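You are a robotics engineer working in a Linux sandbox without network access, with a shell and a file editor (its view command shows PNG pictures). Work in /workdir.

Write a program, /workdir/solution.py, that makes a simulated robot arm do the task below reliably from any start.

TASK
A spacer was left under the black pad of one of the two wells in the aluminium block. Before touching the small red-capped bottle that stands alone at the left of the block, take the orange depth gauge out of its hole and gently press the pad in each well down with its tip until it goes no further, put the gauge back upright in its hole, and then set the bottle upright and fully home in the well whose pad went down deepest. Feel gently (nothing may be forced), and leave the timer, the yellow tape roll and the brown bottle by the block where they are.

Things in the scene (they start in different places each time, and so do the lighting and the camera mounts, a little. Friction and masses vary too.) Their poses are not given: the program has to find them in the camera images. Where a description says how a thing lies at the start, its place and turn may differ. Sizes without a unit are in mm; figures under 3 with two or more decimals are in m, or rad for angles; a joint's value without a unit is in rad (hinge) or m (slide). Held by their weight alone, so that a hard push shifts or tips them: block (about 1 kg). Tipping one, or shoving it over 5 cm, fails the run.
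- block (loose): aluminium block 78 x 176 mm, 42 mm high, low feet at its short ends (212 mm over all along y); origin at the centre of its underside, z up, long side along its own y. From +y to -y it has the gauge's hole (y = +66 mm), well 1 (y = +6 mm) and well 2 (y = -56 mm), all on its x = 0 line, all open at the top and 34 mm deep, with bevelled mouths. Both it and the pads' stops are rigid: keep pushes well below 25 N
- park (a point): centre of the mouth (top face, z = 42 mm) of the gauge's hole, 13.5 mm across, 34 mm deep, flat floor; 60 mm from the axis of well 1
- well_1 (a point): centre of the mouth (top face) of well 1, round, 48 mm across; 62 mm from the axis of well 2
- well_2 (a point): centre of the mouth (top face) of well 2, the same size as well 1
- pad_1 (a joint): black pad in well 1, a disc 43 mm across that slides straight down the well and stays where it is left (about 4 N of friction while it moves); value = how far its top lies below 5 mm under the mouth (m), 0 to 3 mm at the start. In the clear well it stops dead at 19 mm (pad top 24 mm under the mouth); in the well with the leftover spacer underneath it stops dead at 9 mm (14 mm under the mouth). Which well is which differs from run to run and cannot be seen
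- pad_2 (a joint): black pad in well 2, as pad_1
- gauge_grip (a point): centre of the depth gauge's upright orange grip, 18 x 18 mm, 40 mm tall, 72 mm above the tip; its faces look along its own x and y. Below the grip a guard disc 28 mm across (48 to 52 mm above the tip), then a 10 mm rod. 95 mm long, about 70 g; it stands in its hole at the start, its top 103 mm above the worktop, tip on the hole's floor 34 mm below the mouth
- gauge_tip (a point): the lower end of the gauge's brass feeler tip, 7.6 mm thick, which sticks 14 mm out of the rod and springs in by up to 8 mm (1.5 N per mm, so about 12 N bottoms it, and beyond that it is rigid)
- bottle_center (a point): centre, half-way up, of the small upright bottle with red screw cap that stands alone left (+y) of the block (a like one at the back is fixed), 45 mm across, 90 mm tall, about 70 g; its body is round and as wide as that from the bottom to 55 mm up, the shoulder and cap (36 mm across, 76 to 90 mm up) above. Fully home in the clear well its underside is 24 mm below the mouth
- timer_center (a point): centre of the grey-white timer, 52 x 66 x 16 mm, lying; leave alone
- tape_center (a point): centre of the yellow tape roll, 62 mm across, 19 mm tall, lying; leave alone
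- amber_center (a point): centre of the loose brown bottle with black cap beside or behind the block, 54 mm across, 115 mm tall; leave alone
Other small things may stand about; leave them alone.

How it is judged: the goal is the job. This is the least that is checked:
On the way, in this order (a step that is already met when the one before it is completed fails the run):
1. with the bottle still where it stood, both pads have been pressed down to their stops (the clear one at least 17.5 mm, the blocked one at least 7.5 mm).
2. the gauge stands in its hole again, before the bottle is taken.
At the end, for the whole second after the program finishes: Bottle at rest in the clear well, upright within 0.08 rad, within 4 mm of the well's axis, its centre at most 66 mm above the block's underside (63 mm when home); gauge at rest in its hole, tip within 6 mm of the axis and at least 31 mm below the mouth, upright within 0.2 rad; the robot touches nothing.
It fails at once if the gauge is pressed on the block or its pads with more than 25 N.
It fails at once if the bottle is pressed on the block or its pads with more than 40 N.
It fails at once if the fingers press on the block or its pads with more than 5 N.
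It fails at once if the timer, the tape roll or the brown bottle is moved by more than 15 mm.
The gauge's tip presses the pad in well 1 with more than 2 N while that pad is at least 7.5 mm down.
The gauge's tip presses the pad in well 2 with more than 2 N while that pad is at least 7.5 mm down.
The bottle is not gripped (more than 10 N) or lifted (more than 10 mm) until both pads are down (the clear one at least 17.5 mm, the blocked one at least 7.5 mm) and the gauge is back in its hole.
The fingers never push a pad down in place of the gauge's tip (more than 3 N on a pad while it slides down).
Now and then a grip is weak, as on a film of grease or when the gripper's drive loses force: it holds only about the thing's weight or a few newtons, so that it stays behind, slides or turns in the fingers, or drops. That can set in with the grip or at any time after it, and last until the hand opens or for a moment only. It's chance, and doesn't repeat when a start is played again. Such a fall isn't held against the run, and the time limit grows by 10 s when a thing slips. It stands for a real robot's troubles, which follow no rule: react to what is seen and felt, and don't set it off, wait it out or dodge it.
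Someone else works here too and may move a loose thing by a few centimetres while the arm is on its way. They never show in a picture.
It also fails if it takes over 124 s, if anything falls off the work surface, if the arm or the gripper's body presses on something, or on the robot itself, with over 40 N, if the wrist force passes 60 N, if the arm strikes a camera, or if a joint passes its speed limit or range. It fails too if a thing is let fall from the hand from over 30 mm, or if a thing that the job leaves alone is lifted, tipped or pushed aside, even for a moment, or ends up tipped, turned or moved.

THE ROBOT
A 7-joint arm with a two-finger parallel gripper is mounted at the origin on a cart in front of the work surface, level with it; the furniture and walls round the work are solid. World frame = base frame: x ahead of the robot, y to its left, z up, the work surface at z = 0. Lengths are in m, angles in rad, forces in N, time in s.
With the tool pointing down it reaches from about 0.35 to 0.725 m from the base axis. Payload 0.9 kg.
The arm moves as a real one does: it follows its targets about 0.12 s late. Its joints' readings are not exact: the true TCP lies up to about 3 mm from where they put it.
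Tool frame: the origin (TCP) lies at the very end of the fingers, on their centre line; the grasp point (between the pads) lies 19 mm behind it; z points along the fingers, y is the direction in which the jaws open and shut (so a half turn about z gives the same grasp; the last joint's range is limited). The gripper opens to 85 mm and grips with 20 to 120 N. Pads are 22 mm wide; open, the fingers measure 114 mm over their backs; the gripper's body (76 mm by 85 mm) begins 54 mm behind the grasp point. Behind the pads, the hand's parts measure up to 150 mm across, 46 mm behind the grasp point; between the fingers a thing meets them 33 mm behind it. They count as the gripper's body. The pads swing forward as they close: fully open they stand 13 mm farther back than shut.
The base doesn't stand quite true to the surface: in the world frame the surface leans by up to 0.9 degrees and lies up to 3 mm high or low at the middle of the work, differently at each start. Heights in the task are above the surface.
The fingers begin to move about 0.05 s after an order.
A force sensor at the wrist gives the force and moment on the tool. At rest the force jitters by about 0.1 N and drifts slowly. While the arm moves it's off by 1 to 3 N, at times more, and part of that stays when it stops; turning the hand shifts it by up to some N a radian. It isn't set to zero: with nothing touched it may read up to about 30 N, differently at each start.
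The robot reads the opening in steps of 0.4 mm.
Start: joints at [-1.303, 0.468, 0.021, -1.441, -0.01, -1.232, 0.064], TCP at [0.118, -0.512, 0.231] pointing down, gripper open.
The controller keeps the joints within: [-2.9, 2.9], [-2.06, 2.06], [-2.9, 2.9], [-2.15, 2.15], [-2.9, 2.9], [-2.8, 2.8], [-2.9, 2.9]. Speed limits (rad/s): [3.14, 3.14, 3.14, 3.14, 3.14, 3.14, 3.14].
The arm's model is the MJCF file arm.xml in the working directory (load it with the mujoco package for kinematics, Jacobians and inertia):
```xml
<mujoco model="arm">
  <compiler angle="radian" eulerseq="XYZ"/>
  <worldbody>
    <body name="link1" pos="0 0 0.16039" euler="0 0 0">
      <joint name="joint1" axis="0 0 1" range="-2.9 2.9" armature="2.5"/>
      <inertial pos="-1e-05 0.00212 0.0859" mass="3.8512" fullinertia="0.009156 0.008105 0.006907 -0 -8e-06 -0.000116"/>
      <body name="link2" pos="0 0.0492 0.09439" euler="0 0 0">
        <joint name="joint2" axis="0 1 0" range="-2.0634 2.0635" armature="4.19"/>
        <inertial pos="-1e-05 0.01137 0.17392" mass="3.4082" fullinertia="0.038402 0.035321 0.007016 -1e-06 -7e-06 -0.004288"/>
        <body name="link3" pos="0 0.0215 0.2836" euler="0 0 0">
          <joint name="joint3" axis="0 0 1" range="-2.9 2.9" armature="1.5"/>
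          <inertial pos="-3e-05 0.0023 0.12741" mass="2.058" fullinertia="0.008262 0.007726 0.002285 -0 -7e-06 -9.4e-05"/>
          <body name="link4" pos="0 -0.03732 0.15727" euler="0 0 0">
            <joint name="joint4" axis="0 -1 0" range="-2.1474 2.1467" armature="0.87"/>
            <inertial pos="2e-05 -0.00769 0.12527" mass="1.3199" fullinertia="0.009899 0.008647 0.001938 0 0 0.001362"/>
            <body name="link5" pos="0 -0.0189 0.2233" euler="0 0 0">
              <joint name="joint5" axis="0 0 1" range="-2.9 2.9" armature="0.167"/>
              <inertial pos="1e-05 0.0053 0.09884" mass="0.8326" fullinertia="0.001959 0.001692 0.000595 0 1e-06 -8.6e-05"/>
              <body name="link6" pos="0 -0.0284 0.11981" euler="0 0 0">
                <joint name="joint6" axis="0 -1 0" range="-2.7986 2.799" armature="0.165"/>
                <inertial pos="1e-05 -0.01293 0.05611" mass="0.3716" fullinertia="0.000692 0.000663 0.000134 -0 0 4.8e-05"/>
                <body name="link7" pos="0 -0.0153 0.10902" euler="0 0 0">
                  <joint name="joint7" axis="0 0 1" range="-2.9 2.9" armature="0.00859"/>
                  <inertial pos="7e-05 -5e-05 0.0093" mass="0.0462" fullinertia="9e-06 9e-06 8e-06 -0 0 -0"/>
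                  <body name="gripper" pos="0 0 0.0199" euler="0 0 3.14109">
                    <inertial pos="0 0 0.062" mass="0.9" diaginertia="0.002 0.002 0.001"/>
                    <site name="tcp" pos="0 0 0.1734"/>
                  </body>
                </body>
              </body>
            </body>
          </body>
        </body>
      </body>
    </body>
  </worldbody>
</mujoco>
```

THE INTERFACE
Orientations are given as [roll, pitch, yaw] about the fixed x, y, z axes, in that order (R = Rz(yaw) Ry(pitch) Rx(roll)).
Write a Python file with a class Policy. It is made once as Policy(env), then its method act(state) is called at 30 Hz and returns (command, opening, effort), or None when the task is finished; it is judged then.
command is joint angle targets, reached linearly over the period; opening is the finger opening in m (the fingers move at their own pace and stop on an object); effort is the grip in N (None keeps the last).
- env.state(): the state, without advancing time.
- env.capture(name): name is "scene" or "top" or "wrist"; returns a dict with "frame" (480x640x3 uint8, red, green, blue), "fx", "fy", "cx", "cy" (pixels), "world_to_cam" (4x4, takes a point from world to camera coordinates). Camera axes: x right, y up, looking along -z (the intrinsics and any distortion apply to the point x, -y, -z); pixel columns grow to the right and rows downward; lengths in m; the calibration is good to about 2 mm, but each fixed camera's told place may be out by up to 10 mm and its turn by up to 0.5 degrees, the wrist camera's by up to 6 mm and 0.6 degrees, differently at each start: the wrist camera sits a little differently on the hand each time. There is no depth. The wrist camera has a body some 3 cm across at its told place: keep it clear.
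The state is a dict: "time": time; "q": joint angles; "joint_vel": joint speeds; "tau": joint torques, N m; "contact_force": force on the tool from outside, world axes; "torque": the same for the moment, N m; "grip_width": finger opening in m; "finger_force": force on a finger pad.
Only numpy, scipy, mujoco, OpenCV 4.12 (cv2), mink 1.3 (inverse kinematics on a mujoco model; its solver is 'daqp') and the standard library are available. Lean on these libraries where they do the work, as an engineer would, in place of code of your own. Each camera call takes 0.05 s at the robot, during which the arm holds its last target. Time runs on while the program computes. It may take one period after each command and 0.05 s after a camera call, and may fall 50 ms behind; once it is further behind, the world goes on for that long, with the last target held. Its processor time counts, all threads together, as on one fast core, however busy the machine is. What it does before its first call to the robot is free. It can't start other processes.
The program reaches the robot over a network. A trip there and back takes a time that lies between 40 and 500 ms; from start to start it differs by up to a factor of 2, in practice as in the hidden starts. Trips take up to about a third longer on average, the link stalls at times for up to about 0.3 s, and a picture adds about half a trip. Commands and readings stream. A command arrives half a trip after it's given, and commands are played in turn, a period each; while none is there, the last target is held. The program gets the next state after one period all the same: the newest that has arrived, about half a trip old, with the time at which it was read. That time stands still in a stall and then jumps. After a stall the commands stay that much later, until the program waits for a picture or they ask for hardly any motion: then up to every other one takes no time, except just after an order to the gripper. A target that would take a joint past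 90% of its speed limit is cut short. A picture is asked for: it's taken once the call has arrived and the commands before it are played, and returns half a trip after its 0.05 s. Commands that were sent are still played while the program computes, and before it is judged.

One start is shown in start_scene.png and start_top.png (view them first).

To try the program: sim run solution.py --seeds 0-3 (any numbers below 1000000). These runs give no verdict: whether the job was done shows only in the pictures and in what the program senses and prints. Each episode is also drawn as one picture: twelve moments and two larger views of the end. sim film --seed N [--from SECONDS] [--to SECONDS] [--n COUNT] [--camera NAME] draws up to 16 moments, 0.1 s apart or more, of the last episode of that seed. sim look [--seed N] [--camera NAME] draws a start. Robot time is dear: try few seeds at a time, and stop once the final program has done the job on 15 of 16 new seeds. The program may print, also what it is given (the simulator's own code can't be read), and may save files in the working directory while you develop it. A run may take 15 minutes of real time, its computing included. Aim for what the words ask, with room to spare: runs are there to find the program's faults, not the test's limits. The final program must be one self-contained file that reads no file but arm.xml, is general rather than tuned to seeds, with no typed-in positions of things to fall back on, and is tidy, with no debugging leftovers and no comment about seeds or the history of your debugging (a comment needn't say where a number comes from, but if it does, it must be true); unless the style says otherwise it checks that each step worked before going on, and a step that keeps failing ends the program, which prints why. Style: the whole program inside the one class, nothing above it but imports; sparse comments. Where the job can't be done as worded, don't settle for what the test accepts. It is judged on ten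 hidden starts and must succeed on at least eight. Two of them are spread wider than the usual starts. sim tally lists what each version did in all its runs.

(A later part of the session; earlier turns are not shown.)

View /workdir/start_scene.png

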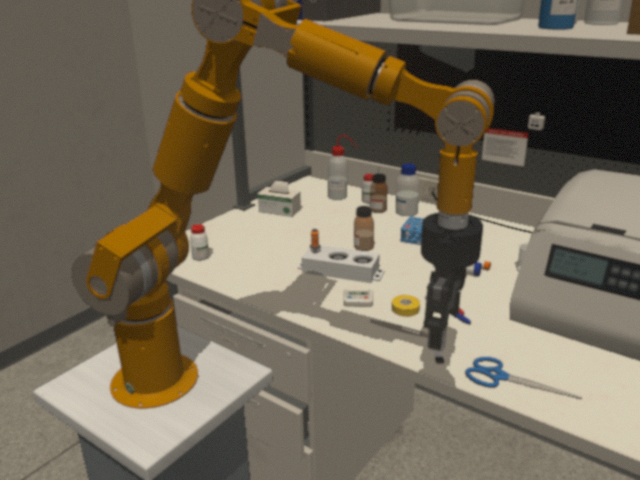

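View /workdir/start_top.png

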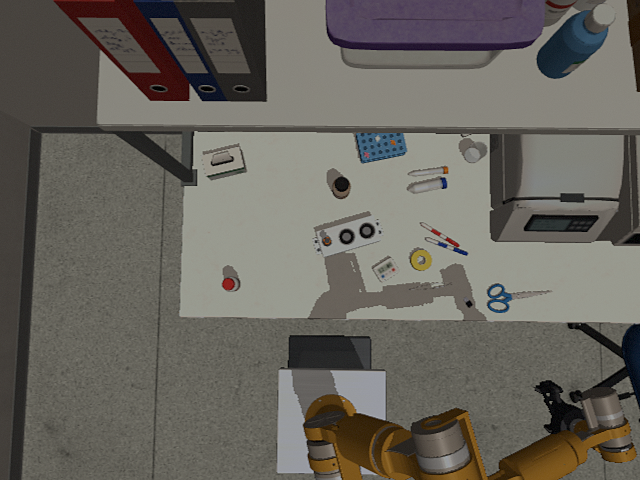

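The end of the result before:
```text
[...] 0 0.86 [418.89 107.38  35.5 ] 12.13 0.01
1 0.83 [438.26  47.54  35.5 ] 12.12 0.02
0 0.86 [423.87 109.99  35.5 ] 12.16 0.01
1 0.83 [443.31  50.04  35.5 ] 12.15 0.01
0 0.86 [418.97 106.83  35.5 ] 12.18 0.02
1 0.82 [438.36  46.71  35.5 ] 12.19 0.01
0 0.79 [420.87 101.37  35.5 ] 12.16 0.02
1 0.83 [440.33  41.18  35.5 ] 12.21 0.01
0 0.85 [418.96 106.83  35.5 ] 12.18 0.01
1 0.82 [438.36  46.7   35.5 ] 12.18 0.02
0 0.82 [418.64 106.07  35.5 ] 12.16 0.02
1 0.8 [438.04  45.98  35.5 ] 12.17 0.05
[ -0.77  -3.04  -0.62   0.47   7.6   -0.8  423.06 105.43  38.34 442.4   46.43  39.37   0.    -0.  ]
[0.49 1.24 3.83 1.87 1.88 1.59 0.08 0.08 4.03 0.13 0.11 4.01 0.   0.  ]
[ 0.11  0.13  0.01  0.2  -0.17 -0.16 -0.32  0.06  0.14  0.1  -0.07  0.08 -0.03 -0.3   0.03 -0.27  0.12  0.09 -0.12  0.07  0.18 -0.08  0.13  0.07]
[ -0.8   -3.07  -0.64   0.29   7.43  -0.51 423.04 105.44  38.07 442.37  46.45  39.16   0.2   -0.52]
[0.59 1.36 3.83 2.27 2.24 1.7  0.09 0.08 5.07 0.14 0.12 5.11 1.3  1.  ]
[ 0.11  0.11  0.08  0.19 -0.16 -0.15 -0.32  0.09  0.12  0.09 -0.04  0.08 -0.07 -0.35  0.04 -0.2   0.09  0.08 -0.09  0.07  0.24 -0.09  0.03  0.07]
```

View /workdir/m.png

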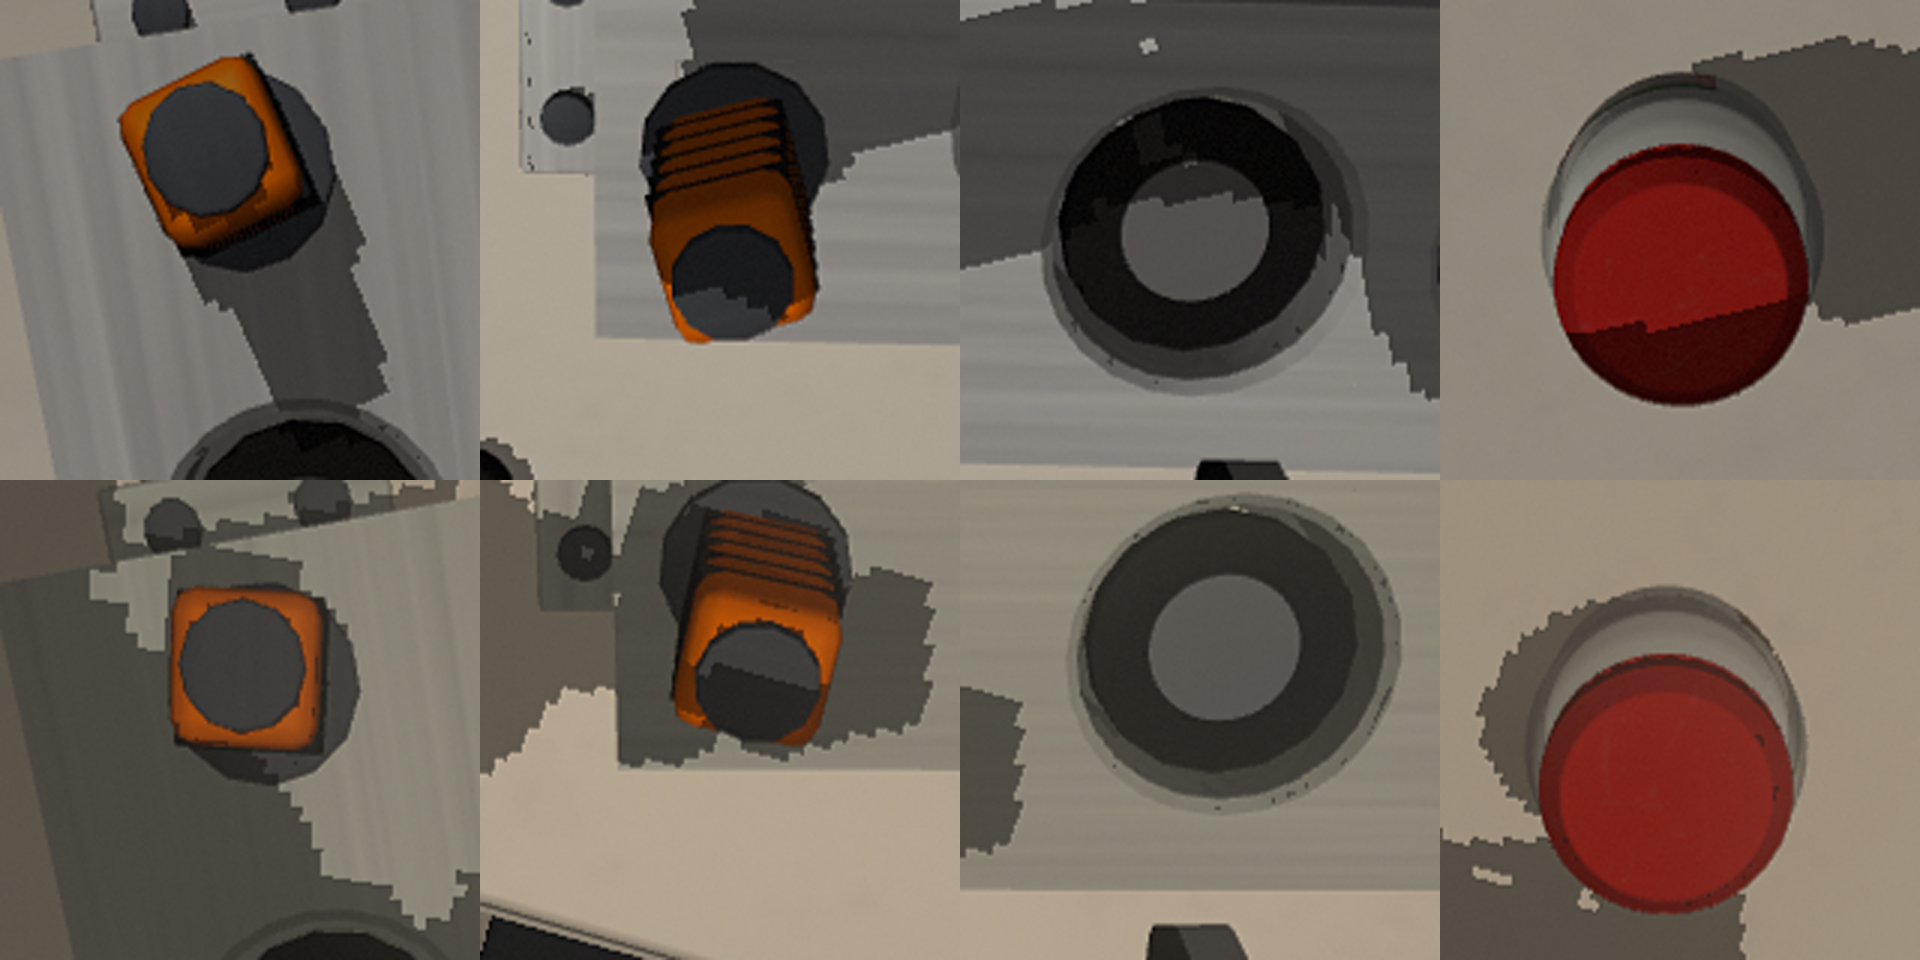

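```bash
cd /workdir; cat > plot.py <<'E'
import cv2,numpy as np
def plot(rows,fn='m.png',W=1800,H=260):
    out=[]
    for name,t,Y in rows:
        Y=np.array(Y,float).reshape(len(t),-1); t=np.array(t); im=np.full((H,W,3),255,np.uint8)
        lo,hi=np.nanmin(Y),np.nanmax(Y)+1e-9
        X=lambda x:(70+(x-t[0])/(t[-1]-t[0])*(W-80)); V=lambda y:H-20-(y-lo)/(hi-lo)*(H-35)
        for y in np.linspace(lo,hi,6): cv2.line(im,(70,int(V(y))),(W,int(V(y))),(220,)*3); cv2.putText(im,'%.1f'%y,(2,int(V(y))+4),0,.45,(0,0,0))
        for x in np.arange(np.ceil(t[0]),t[-1],1 if t[-1]-t[0]<45 else 5): cv2.line(im,(int(X(x)),0),(int(X(x)),H-20),(230,)*3); cv2.putText(im,'%d'%x,(int(X(x))-6,H-4),0,.4,(0,0,0))
        for k in range(Y.shape[1]): cv2.polylines(im,[np.c_[X(t),V(Y[:,k])].astype(np.int32)],False,[(0,0,220),(0,150,0),(220,0,0),(0,0,0)][k%4],1,cv2.LINE_AA)
        cv2.putText(im,name,(80,14),0,.5,(0,0,0)); out.append(im)
    cv2.imwrite(fn,np.vstack(out))
E
python -c "
from plot import *
import pickle,glob
R=[]
for f in sorted(glob.glob('d/p1*')):
    P,L=pickle.load(open(f,'rb')); t=[l[0]['time'] for l in L]
    R+=[('F',t,[l[0]['contact_force']-L[0][0]['contact_force'] for l in L]),('z',t,[[l[1][2]*1e3,l[2][2,3]*1e3] for l in L]),('w',t,[[l[3]*1e3,l[0]['grip_width']*1e3,l[0]['finger_force']] for l in L])]
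plot(R)
"
```

View /workdir/m.png

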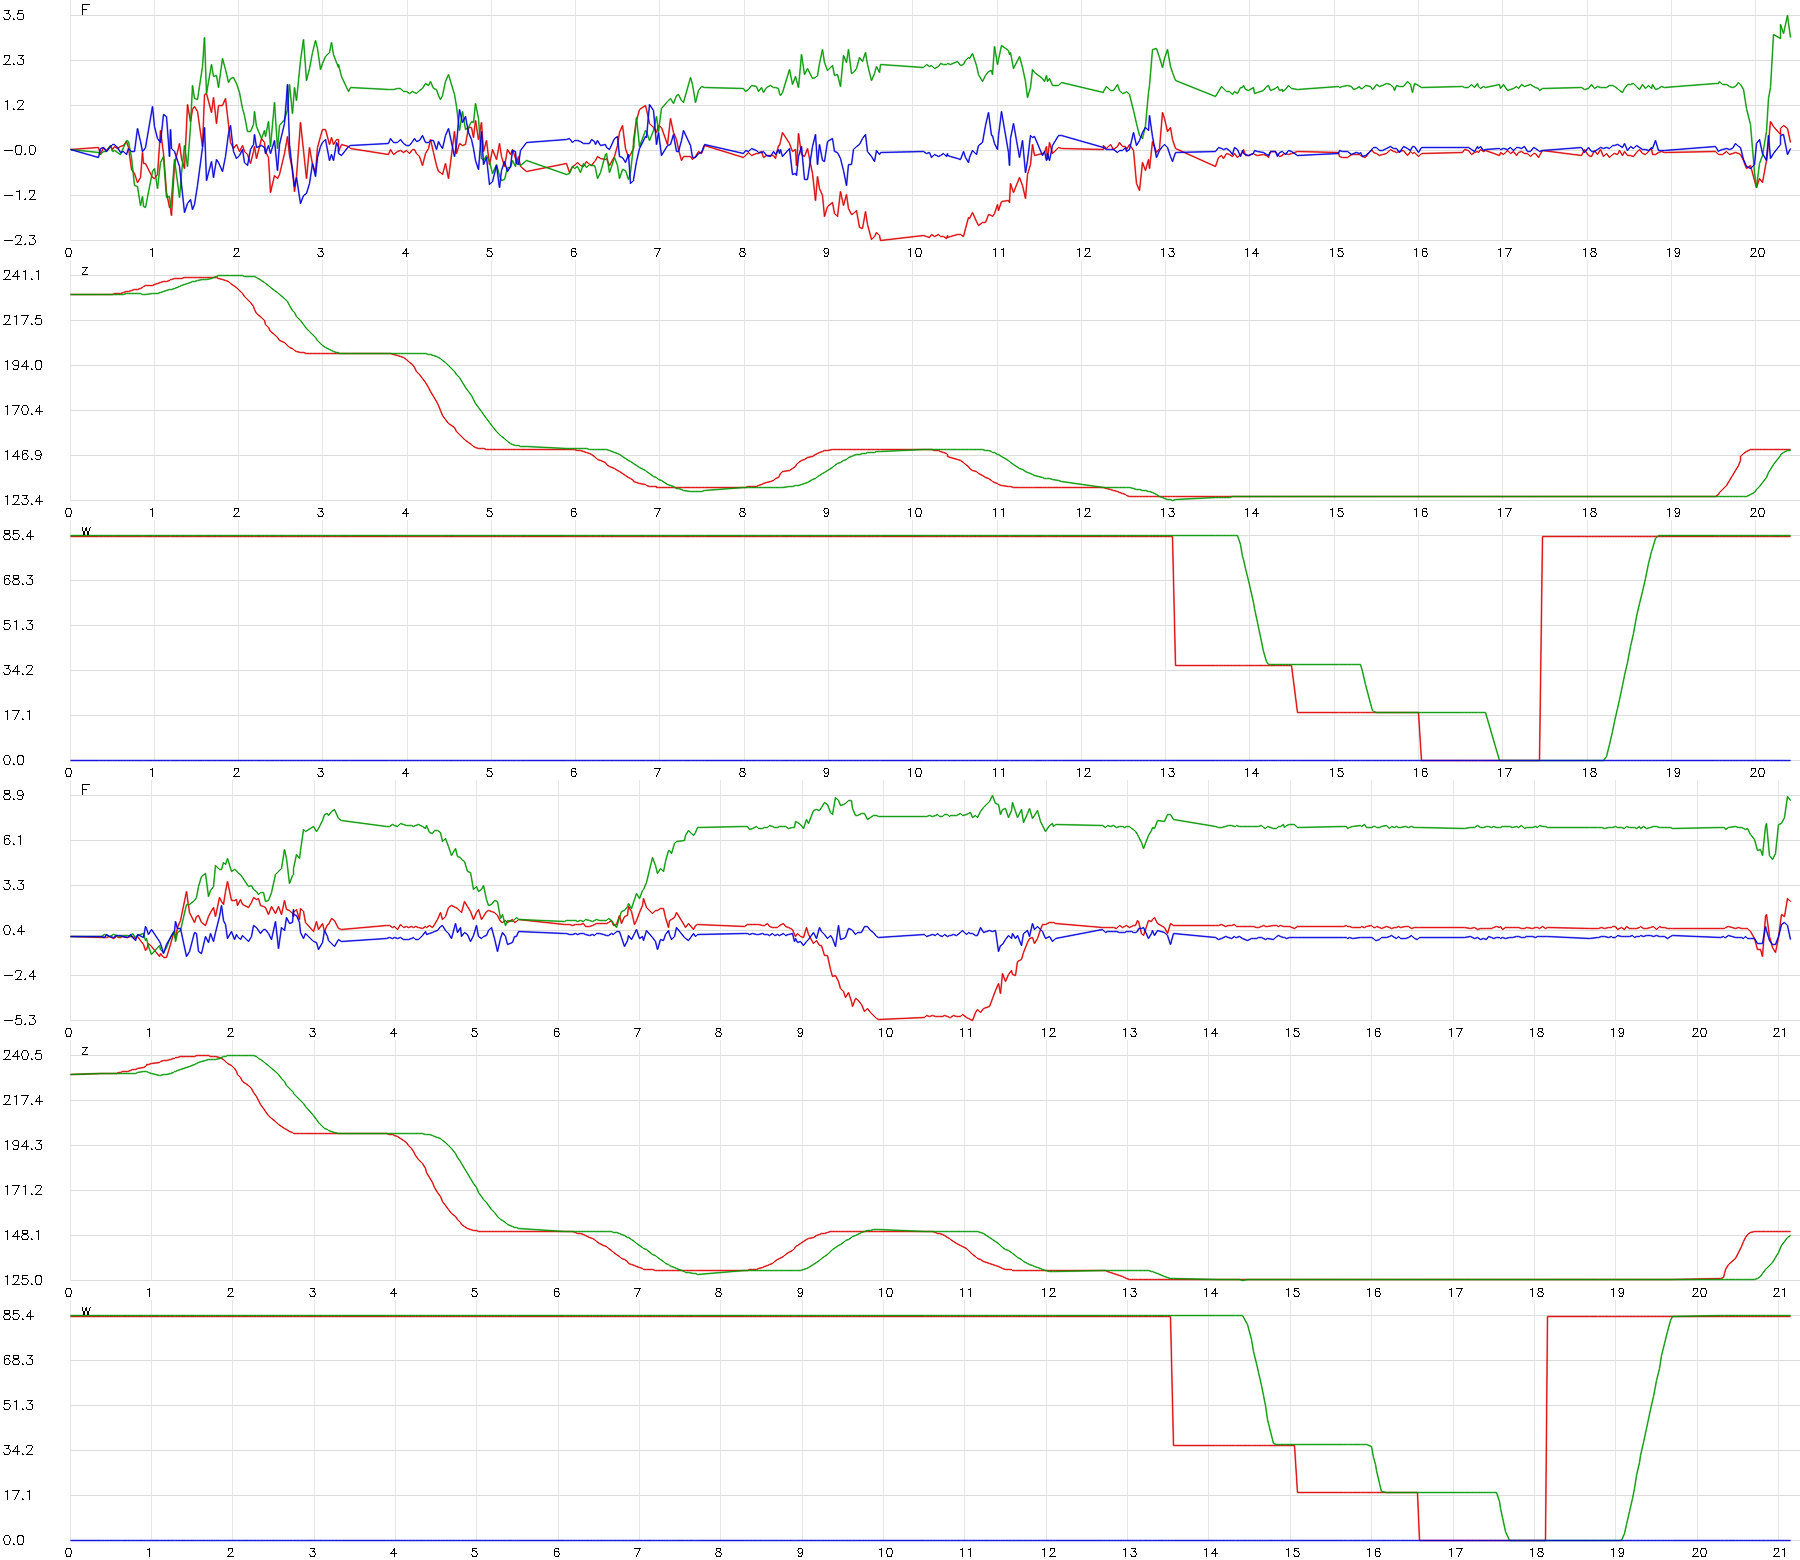

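```bash
cd /workdir; cat > solution.py <<'E'
import cv2
import mink
import mujoco
import numpy as np
from scipy.optimize import least_squares
from scipy.spatial.transform import Rotation


class Policy:
    """Sounds both wells with the gauge, parks it, and seats the bottle in the deeper well."""

    DT = 1 / 30
    UP = np.array([0.0, 0.0, 1.0])
    MOUTH = 0.042
    WELL_PITCH = 0.062
    PARK_PITCH = 0.060
    HOLE_DEPTH = 0.034
    SPOT_RADIUS = 0.012  # grey spot in the middle of each pad
    BUTTON_RADIUS = 0.0075  # grey button on top of the gauge
    GAUGE_LENGTH = 0.095
    GAUGE_HOLD = 0.055  # fingertips above the tip: just clear of the guard disc
    SPRING = 1500.0
    CAP_RADIUS = 0.018
    BOTTLE_HEIGHT = 0.090
    BOTTLE_HOLD = 0.074

    class Failure(Exception):
        pass

    def __init__(self, env):
        self.env = env
        self.model = mujoco.MjModel.from_xml_path("arm.xml")
        self.data = mujoco.MjData(self.model)
        self.config = mink.Configuration(self.model)
        self.tcp_task = mink.FrameTask("tcp", "site", 1.0, 0.5)
        self.posture = mink.PostureTask(self.model, cost=5e-3 * np.eye(7)[2] + 1e-5)
        self.posture.set_target(np.zeros(7))
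        self.mount = np.eye(4)
        self.opening, self.effort = 0.085, 40.0
        self.state = env.state()
        self.config.update(self.state["q"])
        self.pos, self.rot = self.tcp()
        self.script = self.run()

    def act(self, state):
        self.state = state
        try:
            next(self.script)
        except StopIteration:
            return None
        except self.Failure as failure:
            print(f"Stopped: {failure}")
            return None
        return self.config.q, self.opening, self.effort

    # The job

    def run(self):
        yield from self.survey()
        top = self.gauge_top
        rot = self.down(self.gauge_yaw)
        self.opening = 0.04
        yield from self.move(top + 0.015 * self.UP, rot)
        yield from self.look()
        yield from self.move(top - (self.GAUGE_LENGTH - self.GAUGE_HOLD) * self.UP, speed=0.06)
        yield from self.look()
        yield from self.grip(0.0, 40)
        home = self.pos.copy()
        yield from self.look()
        yield from self.move(home + 0.042 * self.UP, speed=0.05)
        yield from self.look()
        z = self.pos[2]
        stops = []
        for pad in self.pads:
            yield from self.move([*pad[:2], z], speed=0.08)
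            yield from self.look()
            f = yield from self.feel(z - 0.045, 9.0, self.SPRING, 0.012)
            stops.append(self.tcp()[0][2] - self.GAUGE_HOLD + f / self.SPRING)
            print('stop', stops[-1], f, self.park[2] - stops[-1])
            yield from self.move([*pad[:2], z], speed=0.05)
            yield from self.look()
        yield from self.move([*home[:2], z], speed=0.08)
        yield from self.look()
        f = yield from self.feel(home[2] - 0.004, 3, 500, 0.015)
        print('park', self.tcp()[0] - home, f)
        yield from self.move(home)
        yield from self.grip(0.04)
        yield from self.move([*home[:2], 0.135], speed=0.1)
        yield from self.look()
        self.opening = 0.07
        rot = self.down(self.block_yaw)
        cap = self.rough_cap
        for _ in range(2):
            yield from self.move(self.camera_over(cap, rot, 0.135), rot)
            pic = yield from self.look()
            img = self.redness(pic)
            cap = self.find_discs(pic, img, cap, self.CAP_RADIUS, 0.06)[0][0]
            c, r, q = self.fit_disc(pic, img, cap, self.CAP_RADIUS)
            eye = self.eye(pic)
            cap = eye + (c - eye) * self.CAP_RADIUS / r
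            print('cap', c, r, q, cap)
        yield from self.move(cap + 0.02 * self.UP)
        yield from self.look()
        yield from self.move(cap - (self.BOTTLE_HEIGHT - self.BOTTLE_HOLD) * self.UP, speed=0.06)
        yield from self.look()
        yield from self.grip(0.0, 40)
        yield from self.look()
        k = int(np.argmin(stops))
        z = self.park[2] + self.BOTTLE_HOLD + 0.01
        yield from self.move([*cap[:2], z], speed=0.06)
        yield from self.look()
        yield from self.move([*cap[:2], z + 0.07])
        yield from self.move([*self.pads[k][:2], z + 0.07])
        yield from self.move([*self.pads[k][:2], z - 0.005], speed=0.08)
        yield from self.look()
        f = yield from self.feel(stops[k] + self.BOTTLE_HOLD - 0.004, 5, 3000, 0.01)
        print('seat', self.tcp()[0][2] - self.BOTTLE_HOLD - stops[k], f)
        yield from self.look()
        yield from self.grip(0.05)
        yield from self.move([*self.pos[:2], 0.14], speed=0.08)
        yield from self.look()

    def rough_block(self):
        pic = self.capture("top")
        found = self.find_discs(pic, -self.grey(pic), [0.53, 0.05, 0.036], 0.0225, 0.33, 0.002, 8)
        orange = self.redness(pic)
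        best = None
        for one, score_one in found:
            for two, score_two in found:
                if abs(np.linalg.norm(one - two) - self.WELL_PITCH) < 0.008:
                    gauge = 2 * one - two + 0.06 * self.UP
                    score = score_one + score_two + self.sample(pic, orange, self.grid(gauge, 0.012, 0.002)).mean()
                    if best is None or score > best[0]:
                        best = score, np.array([one, two])
        caps = self.find_discs(pic, orange, [0.5, 0.3, 0.09], self.CAP_RADIUS, 0.22, 0.002, 6)
        self.rough_cap = max((c for c, _ in caps), key=lambda c: self.sample(pic, orange, self.grid(c, 0.012, 0.002)).mean())
        self.set_block(best[1], self.MOUTH)

    def set_block(self, pads, mouth):
        self.pads = np.array(pads)
        along = (self.pads[0] - self.pads[1])[:2]
        along /= np.linalg.norm(along)
        self.block_yaw = np.arctan2(-along[0], along[1])
        self.park = np.append(self.pads[0, :2] + self.PARK_PITCH * along, mouth)

    def survey(self):
        self.rough_block()
        yield from self.move([0.38, -0.22, 0.23], self.down(-1.2), speed=0.3)
        sights = []
        for turn, tilt in ((-1.2, 0.0), (0.0, -0.3), (0.0, 0.3), (1.2, 0.0)):
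            rot = self.down(self.block_yaw + turn) @ Rotation.from_euler("y", tilt).as_matrix()
            where = self.pads[0] - 0.12 * rot[:, 2] - 0.02 * rot[:, 0]
            yield from self.move(where, rot)
            pic = yield from self.look()
            grey = self.grey(pic)
            pts = []
            for k, pad in enumerate(self.pads):
                c, s = self.find_discs(pic, grey, pad, self.SPOT_RADIUS, 0.03)[0]
                c, r, q = self.fit_disc(pic, grey, c, self.SPOT_RADIUS)
                print(k, c, s, r, q)
                pts.append(c)
            self.set_block(pts, self.MOUTH)
            img = -self.redness(pic)
            c, s = self.find_discs(pic, img, self.park + 0.061 * self.UP, self.BUTTON_RADIUS, 0.012, 0.0005)[0]
            c, r, q = self.fit_disc(pic, img, c, self.BUTTON_RADIUS)
            print('g', c, s, r, q)
            sights.append((pic, self.project(pic, np.array(pts))))

        def misfit(x):
            self.mount[:3, :3] = Rotation.from_rotvec(x[3:6]).as_matrix()
            self.mount[:3, 3] = x[:3]
            pads = x[6:].reshape(2, 3)
            pixels = np.ravel([self.project(p, pads) - seen for p, seen in sights])
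            pitch = np.linalg.norm((pads[0] - pads[1])[:2]) - self.WELL_PITCH
            return np.r_[pixels / 0.4, x[:3] / 0.004, x[3:6] / 0.006, pitch / 1e-4, (pads[:, 2].mean() - 0.0358) / 0.003]

        fit = least_squares(misfit, np.r_[np.zeros(6), self.pads.ravel()], x_scale=1e-3)
        print(fit.x * 1e3, misfit(fit.x))
        self.set_block(fit.x[6:].reshape(2, 3), fit.x[[8, 11]].mean() + 0.0062)
        c, s = self.find_discs(pic, img, self.park + 0.061 * self.UP, self.BUTTON_RADIUS, 0.012, 0.0005)[0]
        c, r, q = self.fit_disc(pic, img, c, self.BUTTON_RADIUS)
        print('gauge', c, r, q, self.park)
        self.gauge_top = c
        grid = self.grid(c - 0.005 * self.UP, 0.018, 0.00025)
        box = cv2.minAreaRect((grid[self.sample(pic, -img, grid) > 0.35][:, :2] * 1e3).astype(np.float32))
        self.gauge_yaw = (np.radians(box[2]) - self.block_yaw + np.pi / 4) % (np.pi / 2) - np.pi / 4 + self.block_yaw
        print(box, self.gauge_yaw, self.block_yaw)

    # Motion

    def tcp(self):
        self.data.qpos[:] = self.state["q"]
        mujoco.mj_kinematics(self.model, self.data)
        return self.data.site_xpos[0].copy(), self.data.site_xmat[0].reshape(3, 3).copy()

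    @staticmethod
    def down(yaw):
        return Rotation.from_euler("xyz", [np.pi, 0, yaw]).as_matrix()

    def aim(self, pos, rot):
        self.pos, self.rot = np.array(pos), rot
        self.tcp_task.set_target(mink.SE3.from_rotation_and_translation(mink.SO3.from_matrix(rot), self.pos))
        for _ in range(2):
            step = mink.solve_ik(self.config, [self.tcp_task, self.posture], 1.0, "daqp", 1e-6)
            self.config.integrate_inplace(step, 1.0)

    def move(self, pos, rot=None, speed=0.18):
        start, start_rot = self.pos, self.rot
        shift = np.asarray(pos) - start
        turn = np.zeros(3) if rot is None else Rotation.from_matrix(rot @ start_rot.T).as_rotvec()
        duration = max(np.linalg.norm(shift) / speed, np.linalg.norm(turn) / 1.0) + 0.2
        for s in np.linspace(0, 1, int(duration / self.DT) + 1)[1:]:
            s = s * s * (3 - 2 * s)
            self.aim(start + s * shift, Rotation.from_rotvec(s * turn).as_matrix() @ start_rot)
            yield

    def wait(self, seconds):
        for _ in range(round(seconds / self.DT)):
            yield

    def weigh(self, count=5):
        readings = []
        for _ in range(count):
            yield
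            readings.append(self.state["contact_force"])
        return np.mean(readings, axis=0)

    def grip(self, opening, effort=None):
        self.opening, self.effort = opening, effort or self.effort
        deadline = self.state["time"] + 2.0
        while self.state["time"] < deadline:
            yield
            if abs(self.state["grip_width"] - opening) < 0.001 or (opening == 0 and self.state["finger_force"] > 10):
                break
        yield from self.wait(0.1)

    def feel(self, floor, force, stiffness, speed):
        zero = yield from self.weigh()
        while True:
            felt = self.state["contact_force"][2] - zero[2]
            height = self.tcp()[0][2]
            if felt > force - 1 or height < floor + 0.0005:
                return felt
            goal = max(floor, height - (force - felt) / stiffness)
            step = np.clip(goal - self.pos[2], -speed * self.DT, 0)
            self.aim(self.pos + step * self.UP, self.rot)
            yield

    # Vision

    def capture(self, camera):
        pic = dict(self.env.capture(camera), camera=camera)
        self.state = self.env.state()
        return pic

    def look(self):
        yield from self.wait(0.27)
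        pic = self.capture("wrist")
        pos, rot = self.tcp()
        self.eye_in_tool = rot.T @ (self.eye(pic) - pos)
        return pic

    def camera_over(self, point, rot, height):
        return np.append((point - rot @ self.eye_in_tool)[:2], height)

    def world_to_cam(self, pic):
        return self.mount @ pic["world_to_cam"] if pic["camera"] == "wrist" else pic["world_to_cam"]

    def eye(self, pic):
        return np.linalg.inv(self.world_to_cam(pic))[:3, 3]

    def project(self, pic, points):
        matrix = self.world_to_cam(pic)
        x, y, z = np.moveaxis(points @ matrix[:3, :3].T + matrix[:3, 3], -1, 0)
        return np.stack([pic["cx"] - pic["fx"] * x / z, pic["cy"] + pic["fy"] * y / z], axis=-1)

    def sample(self, pic, image, points):
        pixels = self.project(pic, points).astype(np.float32)
        return cv2.remap(image, pixels, None, cv2.INTER_LINEAR, borderMode=cv2.BORDER_REPLICATE)

    @staticmethod
    def grid(centre, reach, step):
        ticks = np.arange(-round(reach / step), round(reach / step) + 1) * step
        return centre + np.stack(np.broadcast_arrays(ticks[None], ticks[:, None], 0.0), axis=-1)

    @staticmethod
    def grey(pic):
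        return cv2.cvtColor(pic["frame"], cv2.COLOR_RGB2GRAY).astype(np.float32) / 100

    @staticmethod
    def redness(pic):
        red, green, blue = cv2.split(pic["frame"].astype(np.float32))
        return (red - np.maximum(green, blue)) / (red + 15)

    def find_discs(self, pic, image, centre, radius, reach, step=0.001, count=1):
        """Level bright discs near centre, best first, each with the share of its rim that shows."""
        grid = self.grid(np.asarray(centre), reach + radius + 2 * step, step)
        plan = cv2.GaussianBlur(self.sample(pic, image, grid), (0, 0), 0.8)
        slope = np.dstack(np.gradient(plan)[::-1])
        slope /= np.linalg.norm(slope, axis=2, keepdims=True) + 0.02
        offsets = self.grid(np.zeros(3), radius + 2 * step, step)[..., :2]
        distance = np.linalg.norm(offsets, axis=2, keepdims=True) + 1e-9
        rim = np.clip(1 - abs(distance - radius) / step, 0, None)
        kernel = (-offsets / distance * rim / rim.sum()).astype(np.float32)
        scores = cv2.matchTemplate(slope, kernel, cv2.TM_CCORR)
        found, half = [], len(kernel) // 2
        for _ in range(count):
            _, score, _, (col, row) = cv2.minMaxLoc(scores)
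            found.append((grid[row + half, col + half], score))
            cv2.circle(scores, (col, row), half, -1, cv2.FILLED)
        return found

    def fit_disc(self, pic, image, centre, radius):
        """Refines a bright disc: its centre, its radius and the share of its rim that agrees."""
        angles = np.linspace(0, 2 * np.pi, 72, endpoint=False)
        rays = np.c_[np.cos(angles), np.sin(angles), 0 * angles]
        spokes = centre + rays[:, None] * (radius + np.linspace(-0.002, 0.002, 41))[:, None]
        fall = -np.gradient(cv2.GaussianBlur(self.sample(pic, image, spokes), (15, 1), 2.5), axis=1)
        rim = spokes[np.arange(72), fall.argmax(axis=1), :2][fall.max(axis=1) > 0.004]
        if len(rim) < 12:
            return centre, radius, 0.0
        fit = least_squares(lambda x: np.linalg.norm(rim - x[:2], axis=1) - x[2], [*centre[:2], radius],
                            loss="cauchy", f_scale=2e-4, x_scale=1e-3)
        return np.append(fit.x[:2], centre[2]), fit.x[2], np.sum(abs(fit.fun) < 4e-4) / 72
E
cat > mk.sh <<'E'
cat solution.py > dbg.py
cat >> dbg.py <<'F'

import pickle, time
np.set_printoptions(precision=4, suppress=True, linewidth=200)
Base = Policy
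class Policy(Base):
    def __init__(self, env):
        self.pics, self.log = [], []
        self.tag = '%d' % (time.time() * 1e4 % 1e9)
        print('LOG', self.tag)
        super().__init__(env)
    def capture(self, camera):
        p = super().capture(camera)
        self.pics.append(dict(p, t=self.state['time'], tcp=self.tcp(), mount=self.mount.copy(), st=self.state))
        return p
    def dump(self):
        keep = {k: v for k, v in self.__dict__.items() if isinstance(v, (np.ndarray, float))}
        pickle.dump((self.pics, self.log, keep), open('d/r%s.pkl' % self.tag, 'wb'))
    def act(self, state):
        try:
            r = super().act(state)
        except Exception:
            self.dump(); raise
        self.log.append((self.state, self.pos.copy(), self.tcp()[0], self.opening))
        if r is None or (state['time'] > 122 and not hasattr(self, 'late')):
            self.late = 1; self.dump()
        return r
F
E
cat > show.py <<'E'
import sys,pickle
from plot import *
P,L,K=pickle.load(open('d/r%s.pkl'%sys.argv[1],'rb'))
a,b=(float(sys.argv[2]),float(sys.argv[3])) if len(sys.argv)>2 else (0,999)
L=[l for l in L if a<=l[0]['time']<=b]; t=[l[0]['time'] for l in L]
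plot([('F',t,[l[0]['contact_force']-L[0][0]['contact_force'] for l in L]),('z',t,[[l[1][2]*1e3,l[2][2]*1e3] for l in L]),('err',t,[np.clip((l[2]-l[1])*1e3,-3,3) for l in L]),('w',t,[[l[3]*1e3,l[0]['grip_width']*1e3,l[0]['finger_force']] for l in L])],'f.png')
im=[]
for p in P:
    if a<=p['t']<=b:
        i=cv2.resize(p['frame'][:,:,::-1],(400,300),interpolation=cv2.INTER_AREA); cv2.putText(i,'%d %.1f'%([id(x) for x in P].index(id(p)),p['t']),(5,18),0,.6,(0,255,0),2); im.append(i)
while len(im)%5: im.append(im[0]*0)
cv2.imwrite('m.png',np.vstack([np.hstack(im[i:i+5]) for i in range(0,len(im),5)]))
E
sh mk.sh; sim run dbg.py --seeds 3 | tee o.txt; python show.py $(awk '/LOG/{print $2}' o.txt)
```

View /workdir/m.png

View /workdir/f.png

```text
seed 3: ran (81.78 s)
  peaks (forces smoothed over 0.04 s; joint_speed as a share of its limit): {'wrist_N': 8.02, 'joint_speed': 0.55}; upsets: ['bottle was moved 25 mm at 12.7 s']
  printed:
    LOG 140541259
    0 [0.5329 0.0763 0.036 ] 0.8626366853713989 0.012069140832085096 1.0
    1 [0.5363 0.0141 0.036 ] 0.951392412185669 0.011999078955738407 1.0
    g [0.5282 0.1354 0.103 ] 0.7924110889434814 0.007448982203910997 0.9861111111111112
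    0 [0.5347 0.0755 0.036 ] 0.8397258520126343 0.01201128780459382 1.0
    1 [0.5384 0.0137 0.036 ] 0.9395631551742554 0.011912309321618662 1.0
    g [0.5308 0.1347 0.103 ] 0.6807394027709961 0.007539945251305617 0.8472222222222222
    0 [0.5336 0.0749 0.036 ] 0.9463436007499695 0.012085991558474975 1.0
    1 [0.5369 0.0127 0.036 ] 0.9421260356903076 0.012042077052708983 1.0
    g [0.5291 0.1345 0.103 ] 0.8175545930862427 0.007341030454995932 1.0
    0 [0.5354 0.0758 0.036 ] 0.8641682863235474 0.012028009713943853 1.0
    1 [0.5388 0.0138 0.036 ] 0.8996419906616211 0.012025366429232433 1.0
    g [0.531  0.1357 0.103 ] 0.8732255697250366 0.007274458842306249 1.0
    [  1.164   -0.3738   2.8481  -1.6773  -1.1162   5.4406 534.2804  76.495   34.0557 537.3005  14.5576  33.6435] [-0.1009 -0.3195 -0.134  -0.035   1.3238  0.2464  2.1259  0.4185 -1.2283  0.0953 -2.0596  0.0717  0.0888 -0.1678 -0.0354 -0.3374  0.291  -0.0935  0.712  -0.2795 -0.186   0.9068  0.1099 -0.6501]
    gauge [0.5302 0.136  0.101 ] 0.007239573122788407 1.0 [0.5314 0.1364 0.04  ]
    ((531.932861328125, 135.82479858398438), (18.21445083618164, 21.177427291870117), 86.42366790771484) -0.0624187701551134 0.04872241398827063
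    stop 0.016019888785316332 8.023630647295539 0.02402972372432585
    stop 0.026039263341673405 8.048045648394426 0.014010349167968776
    park [ 0.0001  0.0001 -0.0008] 2.233035789322709
    cap [0.5417 0.3773 0.09  ] 0.01745377240246384 0.875 [0.5415 0.3783 0.0842]
    cap [0.5411 0.3784 0.0842] 0.017785208840443385 1.0 [0.5411 0.3784 0.0819]
    seat -0.003667283726625333 0.09269352319426805
seed 3 drawn, picture: /workdir/pics/film_4_3.png
1 run
```

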